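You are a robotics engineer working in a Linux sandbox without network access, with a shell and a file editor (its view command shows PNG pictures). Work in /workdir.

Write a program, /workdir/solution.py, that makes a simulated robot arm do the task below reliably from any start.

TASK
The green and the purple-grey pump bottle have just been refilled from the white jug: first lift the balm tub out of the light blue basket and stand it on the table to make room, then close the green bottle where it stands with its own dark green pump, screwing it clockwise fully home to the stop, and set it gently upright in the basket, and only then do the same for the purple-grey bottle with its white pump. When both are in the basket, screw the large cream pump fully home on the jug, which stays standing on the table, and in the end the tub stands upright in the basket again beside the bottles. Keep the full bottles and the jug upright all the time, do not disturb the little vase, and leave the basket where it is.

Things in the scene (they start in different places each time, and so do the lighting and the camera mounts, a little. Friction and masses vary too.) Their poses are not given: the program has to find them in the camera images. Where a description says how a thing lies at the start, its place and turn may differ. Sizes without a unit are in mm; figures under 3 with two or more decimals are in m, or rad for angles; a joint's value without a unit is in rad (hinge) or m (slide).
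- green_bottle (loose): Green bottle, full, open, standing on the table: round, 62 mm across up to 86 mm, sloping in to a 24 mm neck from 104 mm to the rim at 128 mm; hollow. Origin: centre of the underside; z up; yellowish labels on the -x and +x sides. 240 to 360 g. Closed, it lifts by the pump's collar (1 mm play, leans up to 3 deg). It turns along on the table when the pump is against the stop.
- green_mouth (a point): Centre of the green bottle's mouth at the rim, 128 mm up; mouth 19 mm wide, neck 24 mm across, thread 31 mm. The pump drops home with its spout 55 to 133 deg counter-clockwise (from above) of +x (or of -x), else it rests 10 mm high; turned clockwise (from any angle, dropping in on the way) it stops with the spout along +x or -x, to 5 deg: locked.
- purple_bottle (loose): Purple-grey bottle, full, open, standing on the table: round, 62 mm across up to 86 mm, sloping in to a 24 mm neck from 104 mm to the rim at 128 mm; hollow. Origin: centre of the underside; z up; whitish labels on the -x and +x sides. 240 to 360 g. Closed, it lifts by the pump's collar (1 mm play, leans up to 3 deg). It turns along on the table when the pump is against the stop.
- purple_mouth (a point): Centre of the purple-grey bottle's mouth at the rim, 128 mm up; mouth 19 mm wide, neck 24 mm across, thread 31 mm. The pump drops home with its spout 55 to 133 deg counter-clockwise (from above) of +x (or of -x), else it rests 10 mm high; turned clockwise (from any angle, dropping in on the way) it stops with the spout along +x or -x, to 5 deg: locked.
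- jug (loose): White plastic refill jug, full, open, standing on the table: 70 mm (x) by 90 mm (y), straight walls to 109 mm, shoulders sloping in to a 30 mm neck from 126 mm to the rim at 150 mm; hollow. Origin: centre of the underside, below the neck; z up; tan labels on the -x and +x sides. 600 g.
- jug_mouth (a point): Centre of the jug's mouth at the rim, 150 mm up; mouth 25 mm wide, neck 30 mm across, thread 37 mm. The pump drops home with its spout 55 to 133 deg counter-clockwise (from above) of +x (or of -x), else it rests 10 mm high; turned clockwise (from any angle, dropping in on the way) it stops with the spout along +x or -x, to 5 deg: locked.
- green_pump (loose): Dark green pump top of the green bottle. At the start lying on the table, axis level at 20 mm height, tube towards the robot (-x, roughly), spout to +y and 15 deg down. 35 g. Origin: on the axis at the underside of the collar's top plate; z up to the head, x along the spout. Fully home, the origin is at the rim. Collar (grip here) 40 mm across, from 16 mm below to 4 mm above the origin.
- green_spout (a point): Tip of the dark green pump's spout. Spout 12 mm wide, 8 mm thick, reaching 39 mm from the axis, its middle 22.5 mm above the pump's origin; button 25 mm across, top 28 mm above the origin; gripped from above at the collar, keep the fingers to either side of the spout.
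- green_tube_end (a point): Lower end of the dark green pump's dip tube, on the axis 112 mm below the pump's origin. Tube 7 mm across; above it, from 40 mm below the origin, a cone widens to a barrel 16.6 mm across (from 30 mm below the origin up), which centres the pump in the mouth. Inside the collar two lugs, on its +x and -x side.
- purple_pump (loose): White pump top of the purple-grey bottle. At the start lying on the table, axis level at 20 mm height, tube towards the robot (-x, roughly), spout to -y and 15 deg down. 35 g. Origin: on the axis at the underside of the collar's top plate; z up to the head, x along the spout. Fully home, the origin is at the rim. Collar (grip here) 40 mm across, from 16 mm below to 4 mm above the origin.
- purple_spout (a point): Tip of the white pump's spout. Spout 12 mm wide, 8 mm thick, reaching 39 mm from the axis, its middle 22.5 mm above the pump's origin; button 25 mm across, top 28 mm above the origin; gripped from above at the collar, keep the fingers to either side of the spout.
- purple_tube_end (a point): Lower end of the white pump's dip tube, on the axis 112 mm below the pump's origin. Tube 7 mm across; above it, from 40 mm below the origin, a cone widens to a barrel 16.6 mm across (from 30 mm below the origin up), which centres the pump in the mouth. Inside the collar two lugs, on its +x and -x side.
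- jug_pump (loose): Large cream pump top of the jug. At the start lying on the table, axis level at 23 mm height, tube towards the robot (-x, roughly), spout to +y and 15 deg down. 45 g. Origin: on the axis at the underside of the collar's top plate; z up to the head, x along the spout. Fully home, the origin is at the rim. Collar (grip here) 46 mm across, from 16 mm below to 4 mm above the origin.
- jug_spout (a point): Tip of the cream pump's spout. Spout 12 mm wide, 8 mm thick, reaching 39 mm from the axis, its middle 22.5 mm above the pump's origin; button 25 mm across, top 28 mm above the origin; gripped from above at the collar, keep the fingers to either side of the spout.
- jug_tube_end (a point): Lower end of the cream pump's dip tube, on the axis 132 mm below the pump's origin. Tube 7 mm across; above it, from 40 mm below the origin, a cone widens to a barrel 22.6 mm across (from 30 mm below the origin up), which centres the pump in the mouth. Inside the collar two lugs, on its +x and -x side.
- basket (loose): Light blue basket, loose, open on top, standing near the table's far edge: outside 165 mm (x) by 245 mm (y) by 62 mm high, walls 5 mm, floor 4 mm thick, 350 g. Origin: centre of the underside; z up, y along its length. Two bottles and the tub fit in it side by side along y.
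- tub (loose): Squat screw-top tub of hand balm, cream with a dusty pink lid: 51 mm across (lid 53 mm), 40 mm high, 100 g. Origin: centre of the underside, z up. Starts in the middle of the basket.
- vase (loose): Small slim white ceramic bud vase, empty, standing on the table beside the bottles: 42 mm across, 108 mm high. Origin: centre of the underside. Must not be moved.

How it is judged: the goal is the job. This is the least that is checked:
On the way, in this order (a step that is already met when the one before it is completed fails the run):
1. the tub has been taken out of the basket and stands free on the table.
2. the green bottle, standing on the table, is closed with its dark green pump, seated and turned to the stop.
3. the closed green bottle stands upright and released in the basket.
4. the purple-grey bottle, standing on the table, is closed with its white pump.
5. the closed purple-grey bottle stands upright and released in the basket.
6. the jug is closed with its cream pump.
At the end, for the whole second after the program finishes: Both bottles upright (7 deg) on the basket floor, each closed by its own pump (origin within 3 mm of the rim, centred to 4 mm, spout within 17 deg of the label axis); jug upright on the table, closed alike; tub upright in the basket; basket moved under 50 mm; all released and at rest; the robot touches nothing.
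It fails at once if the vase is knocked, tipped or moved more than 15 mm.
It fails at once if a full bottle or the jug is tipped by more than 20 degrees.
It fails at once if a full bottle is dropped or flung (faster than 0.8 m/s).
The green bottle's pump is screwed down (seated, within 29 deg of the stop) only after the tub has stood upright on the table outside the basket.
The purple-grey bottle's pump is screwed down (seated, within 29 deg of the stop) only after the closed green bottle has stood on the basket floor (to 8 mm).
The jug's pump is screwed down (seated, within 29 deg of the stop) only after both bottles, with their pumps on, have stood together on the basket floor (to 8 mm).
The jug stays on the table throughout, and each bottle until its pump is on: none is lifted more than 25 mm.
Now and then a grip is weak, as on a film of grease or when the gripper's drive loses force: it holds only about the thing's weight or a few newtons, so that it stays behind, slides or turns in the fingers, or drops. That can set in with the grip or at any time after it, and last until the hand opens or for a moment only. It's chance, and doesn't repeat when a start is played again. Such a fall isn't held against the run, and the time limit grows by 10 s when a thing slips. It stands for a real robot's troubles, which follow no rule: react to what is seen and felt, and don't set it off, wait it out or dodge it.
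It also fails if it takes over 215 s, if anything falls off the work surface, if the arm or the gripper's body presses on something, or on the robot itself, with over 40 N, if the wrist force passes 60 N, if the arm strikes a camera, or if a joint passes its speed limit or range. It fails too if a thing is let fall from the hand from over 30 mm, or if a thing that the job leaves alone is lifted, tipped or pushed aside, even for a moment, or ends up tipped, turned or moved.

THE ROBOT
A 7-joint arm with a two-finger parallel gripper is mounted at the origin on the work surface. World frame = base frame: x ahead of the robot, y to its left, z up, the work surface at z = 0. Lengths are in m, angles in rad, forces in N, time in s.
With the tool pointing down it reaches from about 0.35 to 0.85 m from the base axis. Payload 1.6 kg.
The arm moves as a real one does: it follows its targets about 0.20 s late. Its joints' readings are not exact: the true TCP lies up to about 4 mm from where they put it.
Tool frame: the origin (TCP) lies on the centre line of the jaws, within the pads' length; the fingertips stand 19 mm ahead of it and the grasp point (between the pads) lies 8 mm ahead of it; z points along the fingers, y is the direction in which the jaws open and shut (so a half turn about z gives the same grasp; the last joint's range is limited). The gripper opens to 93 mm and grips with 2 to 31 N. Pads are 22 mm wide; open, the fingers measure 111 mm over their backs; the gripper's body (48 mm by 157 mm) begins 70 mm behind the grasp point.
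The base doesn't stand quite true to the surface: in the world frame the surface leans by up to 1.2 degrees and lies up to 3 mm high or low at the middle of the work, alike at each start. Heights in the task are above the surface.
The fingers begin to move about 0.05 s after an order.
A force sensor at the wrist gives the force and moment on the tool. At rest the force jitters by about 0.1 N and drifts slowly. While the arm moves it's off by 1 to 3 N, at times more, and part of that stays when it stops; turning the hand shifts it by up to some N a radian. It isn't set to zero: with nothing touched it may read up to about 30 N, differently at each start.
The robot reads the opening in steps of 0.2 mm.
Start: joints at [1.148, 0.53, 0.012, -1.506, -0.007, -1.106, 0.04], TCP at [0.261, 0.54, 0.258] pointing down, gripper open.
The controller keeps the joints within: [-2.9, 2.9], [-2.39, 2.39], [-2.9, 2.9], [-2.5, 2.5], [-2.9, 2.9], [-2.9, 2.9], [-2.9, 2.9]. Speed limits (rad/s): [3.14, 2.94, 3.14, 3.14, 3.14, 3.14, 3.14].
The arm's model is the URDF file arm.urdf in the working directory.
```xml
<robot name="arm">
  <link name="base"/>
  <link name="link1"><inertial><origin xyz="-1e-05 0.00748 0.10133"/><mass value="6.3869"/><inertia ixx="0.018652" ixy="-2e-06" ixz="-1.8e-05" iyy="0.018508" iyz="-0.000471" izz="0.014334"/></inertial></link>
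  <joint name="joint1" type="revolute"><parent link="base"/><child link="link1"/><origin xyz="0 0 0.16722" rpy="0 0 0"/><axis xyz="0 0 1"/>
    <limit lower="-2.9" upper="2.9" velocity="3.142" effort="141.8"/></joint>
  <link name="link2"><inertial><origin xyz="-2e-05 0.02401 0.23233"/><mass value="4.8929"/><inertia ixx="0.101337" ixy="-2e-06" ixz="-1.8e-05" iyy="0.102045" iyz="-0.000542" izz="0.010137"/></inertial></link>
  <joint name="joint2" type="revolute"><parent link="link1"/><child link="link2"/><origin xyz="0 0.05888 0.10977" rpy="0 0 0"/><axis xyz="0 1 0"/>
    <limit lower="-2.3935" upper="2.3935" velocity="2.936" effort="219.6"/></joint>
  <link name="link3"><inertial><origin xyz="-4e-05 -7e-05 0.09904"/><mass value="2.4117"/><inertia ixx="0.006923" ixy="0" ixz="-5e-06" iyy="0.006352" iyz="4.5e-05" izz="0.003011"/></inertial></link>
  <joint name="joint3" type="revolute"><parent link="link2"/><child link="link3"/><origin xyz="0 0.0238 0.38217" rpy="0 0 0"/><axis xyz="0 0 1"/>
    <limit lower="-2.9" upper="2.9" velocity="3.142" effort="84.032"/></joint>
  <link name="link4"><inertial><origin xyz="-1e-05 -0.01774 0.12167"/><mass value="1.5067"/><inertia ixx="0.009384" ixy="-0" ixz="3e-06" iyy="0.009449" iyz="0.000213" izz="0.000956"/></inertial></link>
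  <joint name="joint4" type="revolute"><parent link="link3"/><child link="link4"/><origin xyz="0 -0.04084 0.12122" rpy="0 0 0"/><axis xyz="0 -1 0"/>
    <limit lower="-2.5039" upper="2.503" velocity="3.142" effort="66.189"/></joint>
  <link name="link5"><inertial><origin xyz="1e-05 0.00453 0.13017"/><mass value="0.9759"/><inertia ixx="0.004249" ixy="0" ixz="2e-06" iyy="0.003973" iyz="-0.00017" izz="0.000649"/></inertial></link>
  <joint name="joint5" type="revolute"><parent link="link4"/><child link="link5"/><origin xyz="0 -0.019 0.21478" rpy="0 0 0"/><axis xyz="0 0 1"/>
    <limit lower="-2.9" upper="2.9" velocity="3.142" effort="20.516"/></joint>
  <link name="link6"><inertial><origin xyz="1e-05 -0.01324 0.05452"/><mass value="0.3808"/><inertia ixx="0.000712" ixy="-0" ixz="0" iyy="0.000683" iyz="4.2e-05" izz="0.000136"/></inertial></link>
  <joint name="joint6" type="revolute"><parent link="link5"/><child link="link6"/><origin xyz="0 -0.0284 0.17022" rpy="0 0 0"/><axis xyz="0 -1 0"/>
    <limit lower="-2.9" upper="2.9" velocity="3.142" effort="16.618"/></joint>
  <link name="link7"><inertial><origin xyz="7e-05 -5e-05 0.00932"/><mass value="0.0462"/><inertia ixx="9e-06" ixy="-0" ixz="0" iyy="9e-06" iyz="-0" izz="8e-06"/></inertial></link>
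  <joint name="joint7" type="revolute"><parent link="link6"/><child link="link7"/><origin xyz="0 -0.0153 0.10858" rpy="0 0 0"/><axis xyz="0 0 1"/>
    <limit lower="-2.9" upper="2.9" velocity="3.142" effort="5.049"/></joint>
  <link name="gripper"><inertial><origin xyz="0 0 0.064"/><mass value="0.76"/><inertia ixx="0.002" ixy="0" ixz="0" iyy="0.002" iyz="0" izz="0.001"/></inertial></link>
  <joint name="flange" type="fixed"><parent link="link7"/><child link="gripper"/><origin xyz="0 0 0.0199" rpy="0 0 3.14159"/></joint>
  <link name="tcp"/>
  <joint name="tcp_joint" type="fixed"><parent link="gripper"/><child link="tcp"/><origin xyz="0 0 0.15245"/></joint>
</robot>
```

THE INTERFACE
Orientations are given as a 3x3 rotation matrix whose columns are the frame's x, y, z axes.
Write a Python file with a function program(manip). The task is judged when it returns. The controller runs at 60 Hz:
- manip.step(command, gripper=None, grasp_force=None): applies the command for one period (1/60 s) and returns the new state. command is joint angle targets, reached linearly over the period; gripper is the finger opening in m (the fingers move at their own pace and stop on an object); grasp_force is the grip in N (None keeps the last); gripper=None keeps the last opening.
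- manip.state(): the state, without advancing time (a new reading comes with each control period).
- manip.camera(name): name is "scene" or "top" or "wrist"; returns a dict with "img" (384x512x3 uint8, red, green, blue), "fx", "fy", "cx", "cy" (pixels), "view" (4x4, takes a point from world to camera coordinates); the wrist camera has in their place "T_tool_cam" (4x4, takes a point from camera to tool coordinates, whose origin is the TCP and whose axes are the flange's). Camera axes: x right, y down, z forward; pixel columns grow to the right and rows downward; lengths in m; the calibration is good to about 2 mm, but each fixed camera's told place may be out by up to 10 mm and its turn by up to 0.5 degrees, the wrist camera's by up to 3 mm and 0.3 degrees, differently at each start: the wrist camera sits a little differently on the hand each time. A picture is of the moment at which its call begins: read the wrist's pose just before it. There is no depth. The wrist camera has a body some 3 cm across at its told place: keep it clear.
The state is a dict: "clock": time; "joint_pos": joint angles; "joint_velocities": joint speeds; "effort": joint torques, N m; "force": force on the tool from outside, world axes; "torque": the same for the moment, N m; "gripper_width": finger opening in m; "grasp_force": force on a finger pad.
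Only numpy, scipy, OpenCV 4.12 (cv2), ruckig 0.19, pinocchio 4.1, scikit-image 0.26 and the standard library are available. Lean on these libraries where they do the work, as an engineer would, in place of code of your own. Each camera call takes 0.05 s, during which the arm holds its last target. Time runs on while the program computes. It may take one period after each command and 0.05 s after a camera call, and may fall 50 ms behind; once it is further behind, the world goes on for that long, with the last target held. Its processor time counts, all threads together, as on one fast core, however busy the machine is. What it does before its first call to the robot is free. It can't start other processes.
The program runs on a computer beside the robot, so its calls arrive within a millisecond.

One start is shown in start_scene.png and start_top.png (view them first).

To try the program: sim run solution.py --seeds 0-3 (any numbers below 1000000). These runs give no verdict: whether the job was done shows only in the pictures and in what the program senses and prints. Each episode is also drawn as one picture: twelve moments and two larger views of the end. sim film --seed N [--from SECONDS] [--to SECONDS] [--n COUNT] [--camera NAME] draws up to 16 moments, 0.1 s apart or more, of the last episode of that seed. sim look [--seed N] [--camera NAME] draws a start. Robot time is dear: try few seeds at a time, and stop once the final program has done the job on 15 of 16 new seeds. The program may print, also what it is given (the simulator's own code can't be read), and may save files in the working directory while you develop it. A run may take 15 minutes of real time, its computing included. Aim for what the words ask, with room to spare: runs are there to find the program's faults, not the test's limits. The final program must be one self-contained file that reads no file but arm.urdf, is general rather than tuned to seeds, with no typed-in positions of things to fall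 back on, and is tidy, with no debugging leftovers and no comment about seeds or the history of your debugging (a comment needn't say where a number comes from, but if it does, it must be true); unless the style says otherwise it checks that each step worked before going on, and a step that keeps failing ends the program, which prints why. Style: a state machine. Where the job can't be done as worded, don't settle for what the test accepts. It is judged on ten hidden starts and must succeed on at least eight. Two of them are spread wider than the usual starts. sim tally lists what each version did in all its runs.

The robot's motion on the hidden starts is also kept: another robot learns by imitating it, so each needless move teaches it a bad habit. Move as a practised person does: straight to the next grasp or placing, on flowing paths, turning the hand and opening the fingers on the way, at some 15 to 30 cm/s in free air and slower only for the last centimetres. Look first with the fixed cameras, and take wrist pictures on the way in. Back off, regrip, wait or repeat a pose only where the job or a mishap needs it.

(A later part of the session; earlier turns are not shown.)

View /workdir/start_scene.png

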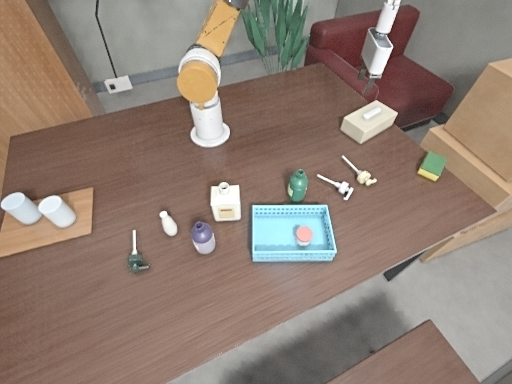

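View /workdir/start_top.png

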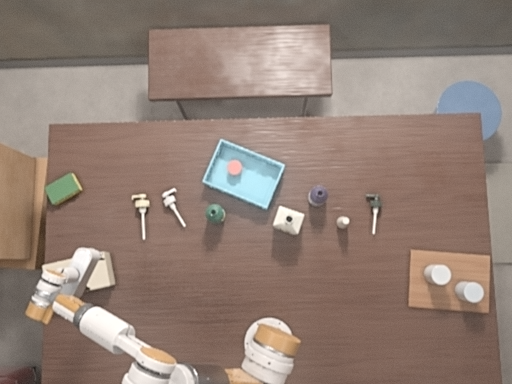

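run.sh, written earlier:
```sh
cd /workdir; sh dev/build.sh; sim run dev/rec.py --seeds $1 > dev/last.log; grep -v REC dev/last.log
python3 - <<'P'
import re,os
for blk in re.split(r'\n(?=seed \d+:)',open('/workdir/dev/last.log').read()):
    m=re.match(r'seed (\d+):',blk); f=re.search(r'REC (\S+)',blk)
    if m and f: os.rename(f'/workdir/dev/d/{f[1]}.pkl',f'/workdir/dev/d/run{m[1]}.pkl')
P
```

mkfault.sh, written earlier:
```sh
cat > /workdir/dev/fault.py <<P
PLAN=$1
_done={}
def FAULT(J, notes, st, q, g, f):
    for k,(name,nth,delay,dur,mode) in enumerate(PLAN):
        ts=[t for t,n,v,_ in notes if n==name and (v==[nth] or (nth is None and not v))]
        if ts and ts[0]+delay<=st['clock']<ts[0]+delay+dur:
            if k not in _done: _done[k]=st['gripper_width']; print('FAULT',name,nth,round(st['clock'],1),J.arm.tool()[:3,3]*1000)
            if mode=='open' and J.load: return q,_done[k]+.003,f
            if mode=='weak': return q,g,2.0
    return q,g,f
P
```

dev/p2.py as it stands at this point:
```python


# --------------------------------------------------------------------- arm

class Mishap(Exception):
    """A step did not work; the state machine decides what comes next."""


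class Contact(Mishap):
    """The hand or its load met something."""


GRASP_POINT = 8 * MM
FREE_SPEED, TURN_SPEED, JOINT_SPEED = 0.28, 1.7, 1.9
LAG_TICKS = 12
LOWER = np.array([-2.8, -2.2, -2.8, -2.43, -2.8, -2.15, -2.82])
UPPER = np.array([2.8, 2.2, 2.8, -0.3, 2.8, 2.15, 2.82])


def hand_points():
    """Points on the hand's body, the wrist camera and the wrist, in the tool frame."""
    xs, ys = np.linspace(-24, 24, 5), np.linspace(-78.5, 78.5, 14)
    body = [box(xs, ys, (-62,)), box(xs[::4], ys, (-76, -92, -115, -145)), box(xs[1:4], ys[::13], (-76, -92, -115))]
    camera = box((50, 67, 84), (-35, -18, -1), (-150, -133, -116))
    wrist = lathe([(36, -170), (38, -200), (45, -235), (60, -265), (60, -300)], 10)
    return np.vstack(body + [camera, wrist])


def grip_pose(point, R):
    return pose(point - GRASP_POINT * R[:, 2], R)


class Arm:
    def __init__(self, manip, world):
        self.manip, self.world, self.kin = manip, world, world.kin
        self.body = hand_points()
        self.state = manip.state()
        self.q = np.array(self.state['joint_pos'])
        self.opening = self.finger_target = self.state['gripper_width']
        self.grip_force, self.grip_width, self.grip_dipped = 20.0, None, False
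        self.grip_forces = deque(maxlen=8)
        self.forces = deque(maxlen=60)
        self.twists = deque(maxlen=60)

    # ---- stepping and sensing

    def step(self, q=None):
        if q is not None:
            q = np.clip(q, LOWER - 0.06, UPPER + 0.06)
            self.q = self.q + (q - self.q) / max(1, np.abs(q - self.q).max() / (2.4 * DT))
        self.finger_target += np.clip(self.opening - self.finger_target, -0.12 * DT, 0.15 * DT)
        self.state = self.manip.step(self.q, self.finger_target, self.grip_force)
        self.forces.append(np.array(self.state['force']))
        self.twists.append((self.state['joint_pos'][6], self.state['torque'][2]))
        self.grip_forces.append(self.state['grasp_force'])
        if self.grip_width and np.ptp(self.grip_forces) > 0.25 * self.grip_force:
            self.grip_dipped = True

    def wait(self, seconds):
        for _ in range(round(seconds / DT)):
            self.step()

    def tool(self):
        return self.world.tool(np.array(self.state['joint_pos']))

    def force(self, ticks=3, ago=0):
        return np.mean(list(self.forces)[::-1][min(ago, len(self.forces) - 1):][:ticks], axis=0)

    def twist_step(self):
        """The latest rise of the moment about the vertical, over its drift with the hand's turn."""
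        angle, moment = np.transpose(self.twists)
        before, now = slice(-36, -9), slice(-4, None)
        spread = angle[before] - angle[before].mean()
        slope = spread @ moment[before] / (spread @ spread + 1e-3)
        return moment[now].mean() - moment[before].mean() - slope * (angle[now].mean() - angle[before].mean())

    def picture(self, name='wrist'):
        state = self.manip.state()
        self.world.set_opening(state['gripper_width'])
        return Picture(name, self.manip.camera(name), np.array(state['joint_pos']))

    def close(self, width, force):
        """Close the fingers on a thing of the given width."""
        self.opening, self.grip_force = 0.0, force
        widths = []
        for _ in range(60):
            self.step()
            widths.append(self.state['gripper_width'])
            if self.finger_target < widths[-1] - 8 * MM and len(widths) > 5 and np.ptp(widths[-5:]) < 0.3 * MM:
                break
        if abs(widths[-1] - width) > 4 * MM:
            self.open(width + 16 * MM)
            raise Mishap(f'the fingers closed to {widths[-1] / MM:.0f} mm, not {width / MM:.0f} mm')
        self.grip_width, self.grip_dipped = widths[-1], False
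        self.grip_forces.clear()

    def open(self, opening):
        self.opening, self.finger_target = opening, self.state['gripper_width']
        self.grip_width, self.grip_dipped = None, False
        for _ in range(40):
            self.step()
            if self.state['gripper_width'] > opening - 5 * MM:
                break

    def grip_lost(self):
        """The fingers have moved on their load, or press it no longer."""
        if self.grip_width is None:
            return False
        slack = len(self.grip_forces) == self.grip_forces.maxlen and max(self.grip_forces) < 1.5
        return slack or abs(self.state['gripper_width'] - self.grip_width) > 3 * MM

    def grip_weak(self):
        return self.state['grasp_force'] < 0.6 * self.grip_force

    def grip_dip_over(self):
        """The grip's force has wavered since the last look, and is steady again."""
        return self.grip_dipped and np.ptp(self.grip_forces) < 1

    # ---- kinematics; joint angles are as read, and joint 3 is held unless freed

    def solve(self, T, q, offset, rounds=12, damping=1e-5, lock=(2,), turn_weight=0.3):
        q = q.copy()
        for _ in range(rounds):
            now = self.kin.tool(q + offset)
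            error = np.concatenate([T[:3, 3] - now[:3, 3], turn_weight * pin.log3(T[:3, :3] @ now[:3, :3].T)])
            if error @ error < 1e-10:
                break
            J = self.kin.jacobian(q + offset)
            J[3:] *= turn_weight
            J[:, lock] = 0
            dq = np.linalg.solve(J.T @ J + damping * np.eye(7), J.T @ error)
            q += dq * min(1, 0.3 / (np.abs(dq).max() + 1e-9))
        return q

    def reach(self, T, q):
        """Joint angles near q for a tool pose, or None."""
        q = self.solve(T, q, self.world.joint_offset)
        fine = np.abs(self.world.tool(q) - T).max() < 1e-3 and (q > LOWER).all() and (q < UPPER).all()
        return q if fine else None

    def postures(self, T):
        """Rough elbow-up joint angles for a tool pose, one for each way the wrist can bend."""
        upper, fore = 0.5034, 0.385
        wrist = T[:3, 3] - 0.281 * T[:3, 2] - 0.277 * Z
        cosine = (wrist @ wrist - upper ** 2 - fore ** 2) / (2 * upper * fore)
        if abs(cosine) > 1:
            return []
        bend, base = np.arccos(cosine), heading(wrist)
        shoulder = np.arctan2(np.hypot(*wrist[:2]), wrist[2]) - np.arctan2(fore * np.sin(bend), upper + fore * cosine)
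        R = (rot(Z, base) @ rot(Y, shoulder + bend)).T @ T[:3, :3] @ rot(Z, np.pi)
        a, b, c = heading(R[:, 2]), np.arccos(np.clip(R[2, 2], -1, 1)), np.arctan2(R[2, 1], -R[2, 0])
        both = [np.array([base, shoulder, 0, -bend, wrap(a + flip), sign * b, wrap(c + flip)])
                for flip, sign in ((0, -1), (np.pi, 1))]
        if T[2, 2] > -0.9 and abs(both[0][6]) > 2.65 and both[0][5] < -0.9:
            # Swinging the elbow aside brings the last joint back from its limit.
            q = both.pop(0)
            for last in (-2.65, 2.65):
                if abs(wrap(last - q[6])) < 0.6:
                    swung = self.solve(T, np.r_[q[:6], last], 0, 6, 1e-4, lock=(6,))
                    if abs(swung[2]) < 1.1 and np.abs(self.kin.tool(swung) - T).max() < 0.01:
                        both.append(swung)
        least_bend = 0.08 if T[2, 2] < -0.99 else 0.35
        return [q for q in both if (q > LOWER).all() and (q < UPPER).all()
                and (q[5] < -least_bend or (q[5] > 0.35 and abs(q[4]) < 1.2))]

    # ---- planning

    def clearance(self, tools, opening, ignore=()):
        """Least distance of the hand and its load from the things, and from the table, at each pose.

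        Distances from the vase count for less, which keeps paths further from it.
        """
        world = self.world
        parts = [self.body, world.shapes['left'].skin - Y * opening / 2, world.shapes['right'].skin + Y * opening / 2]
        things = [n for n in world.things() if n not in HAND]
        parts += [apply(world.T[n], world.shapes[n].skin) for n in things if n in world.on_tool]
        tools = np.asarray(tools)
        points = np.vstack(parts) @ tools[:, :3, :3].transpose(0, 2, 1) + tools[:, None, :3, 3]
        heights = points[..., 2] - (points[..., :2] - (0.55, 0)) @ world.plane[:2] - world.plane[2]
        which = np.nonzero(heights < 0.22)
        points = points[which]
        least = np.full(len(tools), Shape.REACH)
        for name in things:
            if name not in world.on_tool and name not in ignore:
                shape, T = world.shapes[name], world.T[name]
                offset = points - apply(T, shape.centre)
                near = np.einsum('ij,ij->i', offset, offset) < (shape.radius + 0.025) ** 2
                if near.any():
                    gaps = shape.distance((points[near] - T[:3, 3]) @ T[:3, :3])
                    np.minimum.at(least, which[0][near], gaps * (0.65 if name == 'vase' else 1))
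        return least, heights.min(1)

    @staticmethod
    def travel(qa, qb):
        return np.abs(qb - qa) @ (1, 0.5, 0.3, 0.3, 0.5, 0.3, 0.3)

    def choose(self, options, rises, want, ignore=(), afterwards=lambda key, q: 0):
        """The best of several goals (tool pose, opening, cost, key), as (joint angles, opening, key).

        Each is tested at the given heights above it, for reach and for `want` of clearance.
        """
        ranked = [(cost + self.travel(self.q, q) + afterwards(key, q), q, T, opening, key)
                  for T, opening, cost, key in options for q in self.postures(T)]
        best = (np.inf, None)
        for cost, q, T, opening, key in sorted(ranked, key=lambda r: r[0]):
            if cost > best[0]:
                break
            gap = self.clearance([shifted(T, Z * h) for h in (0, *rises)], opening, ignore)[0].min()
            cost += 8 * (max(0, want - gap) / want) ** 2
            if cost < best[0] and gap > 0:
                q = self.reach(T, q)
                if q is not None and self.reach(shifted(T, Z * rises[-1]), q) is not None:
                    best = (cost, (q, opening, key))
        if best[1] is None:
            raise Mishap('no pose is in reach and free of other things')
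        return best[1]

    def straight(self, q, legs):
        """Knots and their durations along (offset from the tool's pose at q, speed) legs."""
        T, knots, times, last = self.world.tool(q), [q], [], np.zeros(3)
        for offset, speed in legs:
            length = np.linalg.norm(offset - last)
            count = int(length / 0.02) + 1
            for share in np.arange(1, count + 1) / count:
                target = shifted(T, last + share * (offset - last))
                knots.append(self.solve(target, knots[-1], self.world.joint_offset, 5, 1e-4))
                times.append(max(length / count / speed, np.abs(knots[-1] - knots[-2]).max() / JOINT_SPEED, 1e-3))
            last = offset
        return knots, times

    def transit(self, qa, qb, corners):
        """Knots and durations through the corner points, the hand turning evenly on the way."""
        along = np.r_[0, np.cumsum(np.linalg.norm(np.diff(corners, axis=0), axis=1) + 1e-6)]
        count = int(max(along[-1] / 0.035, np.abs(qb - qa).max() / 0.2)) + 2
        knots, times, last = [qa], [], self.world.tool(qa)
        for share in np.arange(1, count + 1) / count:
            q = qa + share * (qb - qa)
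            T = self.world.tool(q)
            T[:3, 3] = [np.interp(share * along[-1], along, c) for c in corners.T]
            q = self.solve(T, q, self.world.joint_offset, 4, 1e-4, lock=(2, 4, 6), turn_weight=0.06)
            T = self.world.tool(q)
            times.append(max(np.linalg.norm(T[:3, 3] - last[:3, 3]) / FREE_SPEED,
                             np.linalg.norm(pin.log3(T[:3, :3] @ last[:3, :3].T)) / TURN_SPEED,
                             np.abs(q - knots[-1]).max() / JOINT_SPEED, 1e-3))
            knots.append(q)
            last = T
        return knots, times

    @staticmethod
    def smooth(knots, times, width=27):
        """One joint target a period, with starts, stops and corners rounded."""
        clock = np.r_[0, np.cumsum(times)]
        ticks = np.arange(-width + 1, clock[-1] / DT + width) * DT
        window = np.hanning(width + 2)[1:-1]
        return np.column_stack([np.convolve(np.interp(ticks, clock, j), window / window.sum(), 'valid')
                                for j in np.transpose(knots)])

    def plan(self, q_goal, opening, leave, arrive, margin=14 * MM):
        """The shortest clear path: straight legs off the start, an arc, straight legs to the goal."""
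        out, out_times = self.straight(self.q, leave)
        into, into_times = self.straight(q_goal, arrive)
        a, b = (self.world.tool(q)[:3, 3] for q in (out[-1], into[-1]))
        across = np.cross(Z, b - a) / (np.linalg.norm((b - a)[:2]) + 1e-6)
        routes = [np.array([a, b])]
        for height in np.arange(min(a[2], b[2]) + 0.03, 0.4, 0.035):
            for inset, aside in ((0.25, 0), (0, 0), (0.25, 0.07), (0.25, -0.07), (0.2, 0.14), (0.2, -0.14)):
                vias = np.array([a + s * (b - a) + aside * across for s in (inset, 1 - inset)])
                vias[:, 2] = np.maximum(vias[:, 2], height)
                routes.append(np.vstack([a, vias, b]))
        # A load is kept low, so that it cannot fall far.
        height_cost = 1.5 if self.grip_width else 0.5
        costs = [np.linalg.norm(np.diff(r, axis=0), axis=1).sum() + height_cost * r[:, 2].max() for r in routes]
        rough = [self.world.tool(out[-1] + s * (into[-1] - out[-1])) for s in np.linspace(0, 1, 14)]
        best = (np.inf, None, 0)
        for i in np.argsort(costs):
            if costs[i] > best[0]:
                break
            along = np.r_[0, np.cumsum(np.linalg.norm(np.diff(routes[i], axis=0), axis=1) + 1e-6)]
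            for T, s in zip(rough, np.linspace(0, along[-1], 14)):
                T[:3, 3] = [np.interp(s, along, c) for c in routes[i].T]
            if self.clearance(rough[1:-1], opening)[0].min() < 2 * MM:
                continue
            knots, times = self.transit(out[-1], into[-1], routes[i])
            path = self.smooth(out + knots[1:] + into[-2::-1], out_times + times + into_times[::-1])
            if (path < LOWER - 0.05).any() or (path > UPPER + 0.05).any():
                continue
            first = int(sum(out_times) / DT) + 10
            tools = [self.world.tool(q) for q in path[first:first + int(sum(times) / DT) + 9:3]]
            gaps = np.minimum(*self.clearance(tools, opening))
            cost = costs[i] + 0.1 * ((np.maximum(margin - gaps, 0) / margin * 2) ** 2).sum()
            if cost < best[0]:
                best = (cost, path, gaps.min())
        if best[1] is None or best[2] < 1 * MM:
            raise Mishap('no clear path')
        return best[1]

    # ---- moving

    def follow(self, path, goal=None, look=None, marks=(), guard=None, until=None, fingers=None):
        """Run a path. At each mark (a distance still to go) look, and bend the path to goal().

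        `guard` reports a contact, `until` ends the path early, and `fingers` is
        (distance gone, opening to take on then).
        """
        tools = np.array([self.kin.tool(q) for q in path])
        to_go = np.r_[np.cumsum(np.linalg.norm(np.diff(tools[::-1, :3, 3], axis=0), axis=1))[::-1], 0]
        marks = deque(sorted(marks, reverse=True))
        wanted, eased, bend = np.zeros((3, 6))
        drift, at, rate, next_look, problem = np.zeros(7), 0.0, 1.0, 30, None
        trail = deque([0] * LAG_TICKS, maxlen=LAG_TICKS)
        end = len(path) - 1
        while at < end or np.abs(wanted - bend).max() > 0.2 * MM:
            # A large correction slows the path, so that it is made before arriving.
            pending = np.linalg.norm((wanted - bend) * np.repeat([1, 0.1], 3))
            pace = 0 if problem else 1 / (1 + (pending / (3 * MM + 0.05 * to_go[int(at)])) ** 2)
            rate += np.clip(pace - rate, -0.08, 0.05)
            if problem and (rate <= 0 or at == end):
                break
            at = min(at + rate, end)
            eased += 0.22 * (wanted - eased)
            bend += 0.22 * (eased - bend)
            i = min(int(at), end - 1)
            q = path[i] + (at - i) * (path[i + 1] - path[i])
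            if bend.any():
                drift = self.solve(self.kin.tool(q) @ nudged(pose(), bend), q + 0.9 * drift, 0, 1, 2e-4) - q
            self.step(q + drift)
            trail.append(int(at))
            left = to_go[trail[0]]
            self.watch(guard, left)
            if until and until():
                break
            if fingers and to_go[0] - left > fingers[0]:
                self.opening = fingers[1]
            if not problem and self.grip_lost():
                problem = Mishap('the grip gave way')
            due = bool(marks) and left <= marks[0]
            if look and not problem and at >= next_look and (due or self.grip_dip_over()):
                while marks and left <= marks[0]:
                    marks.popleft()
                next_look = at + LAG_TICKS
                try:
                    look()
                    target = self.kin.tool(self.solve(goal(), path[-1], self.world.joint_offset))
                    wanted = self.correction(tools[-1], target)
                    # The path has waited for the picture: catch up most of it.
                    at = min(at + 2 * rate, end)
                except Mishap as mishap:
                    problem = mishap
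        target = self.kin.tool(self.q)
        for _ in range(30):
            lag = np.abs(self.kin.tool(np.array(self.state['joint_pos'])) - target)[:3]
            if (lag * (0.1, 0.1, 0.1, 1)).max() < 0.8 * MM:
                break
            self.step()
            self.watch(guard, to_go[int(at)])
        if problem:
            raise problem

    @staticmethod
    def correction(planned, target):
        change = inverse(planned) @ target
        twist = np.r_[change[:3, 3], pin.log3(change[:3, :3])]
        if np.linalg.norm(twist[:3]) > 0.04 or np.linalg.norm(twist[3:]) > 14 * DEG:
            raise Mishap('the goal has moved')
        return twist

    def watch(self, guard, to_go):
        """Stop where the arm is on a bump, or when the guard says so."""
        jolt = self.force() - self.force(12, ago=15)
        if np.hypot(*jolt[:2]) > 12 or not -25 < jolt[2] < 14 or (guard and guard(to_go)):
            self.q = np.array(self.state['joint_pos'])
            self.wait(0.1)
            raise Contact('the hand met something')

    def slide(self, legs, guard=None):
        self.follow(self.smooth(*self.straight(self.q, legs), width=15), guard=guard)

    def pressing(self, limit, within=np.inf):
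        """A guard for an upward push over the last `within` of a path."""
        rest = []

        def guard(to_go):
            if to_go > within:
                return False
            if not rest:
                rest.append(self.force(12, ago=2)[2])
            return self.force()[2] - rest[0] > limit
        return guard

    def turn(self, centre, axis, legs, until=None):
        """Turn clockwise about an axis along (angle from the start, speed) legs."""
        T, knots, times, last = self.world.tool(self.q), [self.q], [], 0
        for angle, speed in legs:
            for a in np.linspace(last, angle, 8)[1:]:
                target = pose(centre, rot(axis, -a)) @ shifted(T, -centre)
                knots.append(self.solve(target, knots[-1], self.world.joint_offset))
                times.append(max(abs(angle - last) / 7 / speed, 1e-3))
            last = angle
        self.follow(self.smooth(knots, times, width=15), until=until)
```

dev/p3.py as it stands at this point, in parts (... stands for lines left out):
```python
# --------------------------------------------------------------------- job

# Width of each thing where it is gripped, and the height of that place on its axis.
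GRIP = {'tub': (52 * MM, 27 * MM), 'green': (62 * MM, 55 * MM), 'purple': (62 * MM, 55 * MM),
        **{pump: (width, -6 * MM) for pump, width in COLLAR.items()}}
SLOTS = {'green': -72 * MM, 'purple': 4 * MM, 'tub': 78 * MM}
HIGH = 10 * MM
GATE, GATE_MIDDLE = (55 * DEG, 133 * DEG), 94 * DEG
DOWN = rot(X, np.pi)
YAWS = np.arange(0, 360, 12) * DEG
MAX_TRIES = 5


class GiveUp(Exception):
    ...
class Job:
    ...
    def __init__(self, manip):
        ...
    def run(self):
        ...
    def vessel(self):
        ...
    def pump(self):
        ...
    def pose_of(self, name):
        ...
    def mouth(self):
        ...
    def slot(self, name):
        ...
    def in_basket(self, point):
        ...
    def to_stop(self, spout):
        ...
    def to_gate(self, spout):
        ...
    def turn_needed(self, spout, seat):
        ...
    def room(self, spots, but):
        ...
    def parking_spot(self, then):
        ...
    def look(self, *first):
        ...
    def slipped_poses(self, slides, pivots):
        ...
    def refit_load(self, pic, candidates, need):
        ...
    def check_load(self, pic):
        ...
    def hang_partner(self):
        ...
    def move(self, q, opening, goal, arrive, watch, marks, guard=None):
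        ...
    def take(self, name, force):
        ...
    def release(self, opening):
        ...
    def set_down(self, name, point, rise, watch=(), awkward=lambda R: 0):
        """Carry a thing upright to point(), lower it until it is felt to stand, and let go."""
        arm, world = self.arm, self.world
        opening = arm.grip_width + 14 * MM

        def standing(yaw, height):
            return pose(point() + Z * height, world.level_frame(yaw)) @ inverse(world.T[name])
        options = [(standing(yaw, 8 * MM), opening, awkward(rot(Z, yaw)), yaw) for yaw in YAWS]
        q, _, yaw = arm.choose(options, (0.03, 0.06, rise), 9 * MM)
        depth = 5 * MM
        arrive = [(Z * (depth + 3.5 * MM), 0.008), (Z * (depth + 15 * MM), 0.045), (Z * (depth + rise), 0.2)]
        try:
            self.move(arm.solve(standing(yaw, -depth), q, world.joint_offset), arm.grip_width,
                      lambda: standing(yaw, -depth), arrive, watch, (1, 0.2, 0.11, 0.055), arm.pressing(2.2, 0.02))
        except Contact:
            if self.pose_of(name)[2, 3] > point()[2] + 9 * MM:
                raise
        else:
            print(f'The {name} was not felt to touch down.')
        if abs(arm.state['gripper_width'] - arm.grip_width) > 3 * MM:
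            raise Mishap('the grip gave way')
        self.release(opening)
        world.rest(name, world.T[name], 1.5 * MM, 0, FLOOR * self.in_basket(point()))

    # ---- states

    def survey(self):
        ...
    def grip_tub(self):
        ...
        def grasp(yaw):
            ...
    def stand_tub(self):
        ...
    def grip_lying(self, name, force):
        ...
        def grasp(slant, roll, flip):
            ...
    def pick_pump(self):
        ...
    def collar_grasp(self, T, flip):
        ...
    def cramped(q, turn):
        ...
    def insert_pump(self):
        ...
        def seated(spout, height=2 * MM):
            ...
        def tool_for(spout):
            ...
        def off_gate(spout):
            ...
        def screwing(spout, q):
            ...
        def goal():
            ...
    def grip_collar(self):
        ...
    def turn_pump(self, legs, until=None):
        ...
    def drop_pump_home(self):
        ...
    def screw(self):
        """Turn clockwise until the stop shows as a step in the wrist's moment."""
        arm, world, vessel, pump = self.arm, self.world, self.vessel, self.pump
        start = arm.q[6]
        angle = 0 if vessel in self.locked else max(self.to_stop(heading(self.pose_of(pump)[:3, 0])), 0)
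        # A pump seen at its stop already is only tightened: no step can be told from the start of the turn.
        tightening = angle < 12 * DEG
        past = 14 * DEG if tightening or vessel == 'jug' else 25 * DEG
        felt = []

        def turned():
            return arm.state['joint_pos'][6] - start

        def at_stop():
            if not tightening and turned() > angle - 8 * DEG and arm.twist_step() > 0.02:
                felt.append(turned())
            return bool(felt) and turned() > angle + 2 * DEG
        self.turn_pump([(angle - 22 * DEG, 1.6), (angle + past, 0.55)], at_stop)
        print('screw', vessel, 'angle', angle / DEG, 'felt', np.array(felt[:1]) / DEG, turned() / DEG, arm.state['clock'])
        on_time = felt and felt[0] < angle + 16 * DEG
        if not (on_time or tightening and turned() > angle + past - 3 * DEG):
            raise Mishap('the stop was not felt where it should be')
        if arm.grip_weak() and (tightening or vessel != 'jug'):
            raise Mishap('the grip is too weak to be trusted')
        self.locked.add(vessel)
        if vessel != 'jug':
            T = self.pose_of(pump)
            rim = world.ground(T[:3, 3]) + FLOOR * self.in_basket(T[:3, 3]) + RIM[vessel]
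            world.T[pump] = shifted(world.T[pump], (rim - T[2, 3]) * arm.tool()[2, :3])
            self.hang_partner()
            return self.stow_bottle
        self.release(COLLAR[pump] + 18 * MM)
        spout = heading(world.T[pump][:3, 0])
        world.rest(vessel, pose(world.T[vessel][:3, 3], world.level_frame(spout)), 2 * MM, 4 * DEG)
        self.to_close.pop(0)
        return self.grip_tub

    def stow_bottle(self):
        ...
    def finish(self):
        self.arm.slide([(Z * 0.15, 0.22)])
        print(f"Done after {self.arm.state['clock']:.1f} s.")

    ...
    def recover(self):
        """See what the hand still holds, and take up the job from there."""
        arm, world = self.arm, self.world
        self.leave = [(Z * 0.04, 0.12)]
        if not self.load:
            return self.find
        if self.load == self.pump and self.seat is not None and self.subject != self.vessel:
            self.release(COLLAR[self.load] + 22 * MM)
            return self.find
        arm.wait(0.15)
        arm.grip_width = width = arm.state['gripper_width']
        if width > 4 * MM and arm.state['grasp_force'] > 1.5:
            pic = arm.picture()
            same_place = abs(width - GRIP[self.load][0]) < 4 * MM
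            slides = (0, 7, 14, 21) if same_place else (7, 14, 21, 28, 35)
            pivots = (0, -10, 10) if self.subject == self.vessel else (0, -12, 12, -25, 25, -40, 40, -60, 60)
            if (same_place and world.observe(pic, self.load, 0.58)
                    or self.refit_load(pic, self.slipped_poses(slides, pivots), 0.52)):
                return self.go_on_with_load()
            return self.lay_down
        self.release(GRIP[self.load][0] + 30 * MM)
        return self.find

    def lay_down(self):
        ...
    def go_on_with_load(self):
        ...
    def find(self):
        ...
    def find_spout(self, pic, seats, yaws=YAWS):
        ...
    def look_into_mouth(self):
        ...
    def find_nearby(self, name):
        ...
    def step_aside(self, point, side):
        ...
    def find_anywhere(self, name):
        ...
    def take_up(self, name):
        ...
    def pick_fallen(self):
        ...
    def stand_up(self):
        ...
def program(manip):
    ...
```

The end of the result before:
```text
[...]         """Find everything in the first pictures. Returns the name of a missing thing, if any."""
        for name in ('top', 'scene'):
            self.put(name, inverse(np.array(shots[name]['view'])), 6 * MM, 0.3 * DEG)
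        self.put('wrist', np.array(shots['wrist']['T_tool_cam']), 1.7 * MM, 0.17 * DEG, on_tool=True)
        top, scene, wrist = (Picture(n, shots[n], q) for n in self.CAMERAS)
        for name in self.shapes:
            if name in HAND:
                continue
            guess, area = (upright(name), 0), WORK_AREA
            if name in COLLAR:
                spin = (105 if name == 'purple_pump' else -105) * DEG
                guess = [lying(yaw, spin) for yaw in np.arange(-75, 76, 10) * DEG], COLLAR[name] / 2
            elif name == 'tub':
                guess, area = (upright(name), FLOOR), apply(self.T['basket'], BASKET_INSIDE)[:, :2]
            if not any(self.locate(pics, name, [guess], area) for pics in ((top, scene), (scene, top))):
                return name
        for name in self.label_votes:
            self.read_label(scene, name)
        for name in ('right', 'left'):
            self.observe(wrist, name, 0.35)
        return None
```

```bash
cd /workdir && cat dev/ev.py; ls dev/d/*.pkl; python3 dev/ev.py 'range(0,12)' 2>&1 | tail -60; sim tally | tail -30
```

```text
import sys; sys.path.insert(0,'/workdir/dev')
from rep import *
for seed in eval(sys.argv[1]):
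    R=load(seed); ev=[]; on=None; grip=False
    for q,g,s in R['steps']:
        hold=g<s['gripper_width']-.009 and s['gripper_width']>.003
        pass
    st=[(s['clock'],s['grasp_force'],s['gripper_width'],g) for q,g,s in R['steps']]; cur=None
    for t,f,w,g in st:
        weak=g<w-.012 and f<12.5
        if weak and cur is None: cur=[t,f,f,w]
        elif weak: cur[1]=min(cur[1],f); cur[2]=f
        elif cur:
            n=[x for x in R['notes'] if x[0]<=cur[0]][-1]; ev.append(f'{n[1]}+{cur[0]-n[0]:.1f}@{cur[0]:.1f} for {t-cur[0]:.2f}s min{cur[1]:.1f} last{cur[2]:.1f} w{cur[3]*1000:.0f}>{w*1000:.0f}'); cur=None
    print(seed,*ev,sep='\n   ')
dev/d/layouts.pkl
dev/d/q0.pkl
dev/d/q1.pkl
dev/d/q2.pkl
dev/d/q3.pkl
dev/d/run0.pkl
dev/d/run1.pkl
dev/d/run10.pkl
dev/d/run11.pkl
dev/d/run2.pkl
dev/d/run3.pkl
dev/d/run4.pkl
dev/d/run5.pkl
dev/d/run6.pkl
dev/d/run7.pkl
dev/d/run8.pkl
dev/d/run9.pkl
dev/d/s0.pkl
dev/d/s1.pkl
dev/d/s10.pkl
dev/d/s11.pkl
dev/d/s12.pkl
dev/d/s13.pkl
dev/d/s14.pkl
dev/d/s15.pkl
dev/d/s16.pkl
dev/d/s17.pkl
dev/d/s18.pkl
dev/d/s19.pkl
dev/d/s2.pkl
dev/d/s20.pkl
dev/d/s21.pkl
dev/d/s22.pkl
dev/d/s23.pkl
dev/d/s3.pkl
dev/d/s4.pkl
dev/d/s5.pkl
dev/d/s6.pkl
dev/d/s7.pkl
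dev/d/s8.pkl
dev/d/s9.pkl
dev/d/sh_0bbe05b1f380e202329dd92b8912f95c.pkl
dev/d/sh_4b2f011809ddd0e58402fb7683cce2ab.pkl
dev/d/sh_e73210d59544912315d48f42c6df0128.pkl
dev/d/survey.pkl
0
1
   insert_pump+0.2@27.0 for 7.72s min9.7 last9.7 w39>39
   screw+0.7@60.2 for 0.05s min4.5 last4.5 w46>45
2
   insert_pump+0.1@47.6 for 0.48s min11.3 last11.3 w45>45
3
4
   insert_pump+0.1@34.8 for 0.53s min0.0 last0.0 w39>10
5
6
   insert_pump+0.2@10.0 for 4.75s min12.0 last12.0 w39>39
   insert_pump+0.1@28.2 for 0.52s min0.0 last0.0 w39>8
7
8
   screw+0.7@35.3 for 0.12s min2.3 last2.3 w40>40
9
   stand_tub+1.7@6.5 for 0.12s min0.0 last0.0 w56>41
10
   stand_tub+2.5@6.9 for 0.07s min6.6 last6.6 w53>53
   screw+0.1@53.0 for 0.70s min0.9 last1.0 w46>46
11
version 1, dev/grab.py: 2 runs, on seeds 0-1; peak wrist force 0 N, highest fall 0 mm, largest shift of a thing to be left alone 0 mm
version 2, dev/grab.py: 24 runs, on seeds 0-23; peak wrist force 0 N, highest fall 0 mm, largest shift of a thing to be left alone 0 mm
version 3, dev/survey.py: 1 runs, on seeds 0; peak wrist force 1 N, highest fall 0 mm, largest shift of a thing to be left alone 0 mm
version 4, dev/rec.py: 1 runs, on seeds 1; peak wrist force 17 N, highest fall 2 mm, largest shift of a thing to be left alone 0 mm
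version 5, dev/rec.py: 4 runs, on seeds 0-3; peak wrist force 63 N, highest fall 2 mm, largest shift of a thing to be left alone 0 mm
version 6, dev/rec.py: 4 runs, on seeds 4-7; peak wrist force 19 N, highest fall 2 mm, largest shift of a thing to be left alone 0 mm
version 7, dev/rec.py: 4 runs, on seeds 8-11; peak wrist force 12 N, highest fall 2 mm, largest shift of a thing to be left alone 0 mm
version 8, dev/rec.py: 1 runs, on seeds 9; peak wrist force 63 N, highest fall 52 mm, largest shift of a thing to be left alone 0 mm
The program as it stands hasn't run.
```

```bash
cd /workdir && cat > /tmp/e.py <<'P'
def sub(s,a,b):
    assert s.count(a)==1,(s.count(a),a); return s.replace(a,b)
s=open('dev/p2.py').read()
s=sub(s,'''        slack = len(self.grip_forces) == self.grip_forces.maxlen and max(self.grip_forces) < 1.5
        return slack or abs(self.state['gripper_width'] - self.grip_width) > 3 * MM
''','''        slack = sum(force < 0.1 for force in self.grip_forces) >= 3
        return slack or abs(self.state['gripper_width'] - self.grip_width) > 3 * MM

    def holds_something(self):
        """Let the closing fingers come to rest, and tell whether anything keeps them apart."""
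        widths = deque(maxlen=9)
        for _ in range(60):
            self.step()
            widths.append(self.state['gripper_width'])
            if len(widths) == widths.maxlen and np.ptp(widths) < 0.5 * MM:
                break
        return widths[-1] > 4 * MM
''')
s=sub(s,'''                problem = Mishap('the grip gave way')
''','''                problem = Mishap('the grip gave way')
                if tools[int(at), 2, 3] < tools[trail[0], 2, 3] - 3 * MM:
                    # Braking gently would bring the hand down on what it has dropped.
                    self.halt()
                    break
''')
s=sub(s,'''            self.q = np.array(self.state['joint_pos'])
            self.wait(0.1)
            raise Contact''','''            self.halt()
            raise Contact''')
s=sub(s,'''    def watch(self, guard, to_go):
''','''    def halt(self):
        self.q = np.array(self.state['joint_pos'])
        self.wait(0.1)

    def watch(self, guard, to_go):
''')
open('dev/p2.py','w').write(s)
s=open('dev/p3.py').read()
s=sub(s,'''        arm.wait(0.15)
        arm.grip_width = width = arm.state['gripper_width']
        if width > 4 * MM and arm.state['grasp_force'] > 1.5:
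            pic = arm.picture()
''','''        if arm.holds_something():
            arm.grip_width = width = arm.state['gripper_width']
            pic = arm.picture()
''')
s=sub(s,'''(Z * (depth + rise), 0.2)]
        try:''','''(Z * (depth + rise), 0.17)]
        touched = False
        try:''')
s=sub(s,'''                raise
        else:
            print(f'The {name} was not felt to touch down.')
''','''                raise
            touched = True
''')
s=sub(s,'''FLOOR * self.in_basket(point()))
''','''FLOOR * self.in_basket(point()))
        if not touched:
            raise Mishap('it was not felt to touch down')
''')
s=sub(s,'''        self.arm.slide([(Z * 0.15, 0.22)])
        print(f"Done after {self.arm.state['clock']:.1f} s.")
''','''        """Lift the hand clear and check the result in all three cameras."""
        arm, world = self.arm, self.world
        arm.slide([(Z * 0.15, 0.22)])
        pics = [arm.picture(camera) for camera in World.CAMERAS]
        unseen = [name for name in ('tub', *RIM, *COLLAR) if all(world.quality(pic, name) < 0.45 for pic in pics)]
        print(f"Done after {arm.state['clock']:.1f} s.", f"Not made out in place: {', '.join(unseen)}." * bool(unseen))
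''')
s=sub(s,"""        print('screw', vessel, 'angle', angle / DEG, 'felt', np.array(felt[:1]) / DEG, turned() / DEG, arm.state['clock'])
""","")
s=sub(s,"GATE, GATE_MIDDLE = (55 * DEG, 133 * DEG), 94 * DEG","GATE_MIDDLE = 94 * DEG")
open('dev/p3.py','w').write(s)
P
python3 /tmp/e.py
sh dev/mkfault.sh "[('stand_tub',  'green', 1.45, .12, 'open'), ('insert_pump','green',1.3,.15,'open'), ('stow_bottle','green',0.25,.3,'open')]"; EXTRA=dev/fault.py sh dev/run.sh 9
```

```text
seed 9: stopped at 31.61 s: the force at the wrist passed 60 N (31.61 s, 1.16 s of it while the program computed)
  peaks (forces smoothed over 0.04 s; joint_speed as a share of its limit): {'wrist_N': 62.06, 'joint_speed': 0.59}
  printed:
    FAULT stand_tub green 6.2 [ 574.3 -239.7  110.1]
    6.7 s: stand_tub (tub): the grip gave way
    FAULT insert_pump green 15.2 [ 514.9 -298.3  171.7]
    16.0 s: insert_pump (green_pump): the grip gave way
seed 9 drawn, picture: /workdir/pics/film_42_9.png
1 run
```

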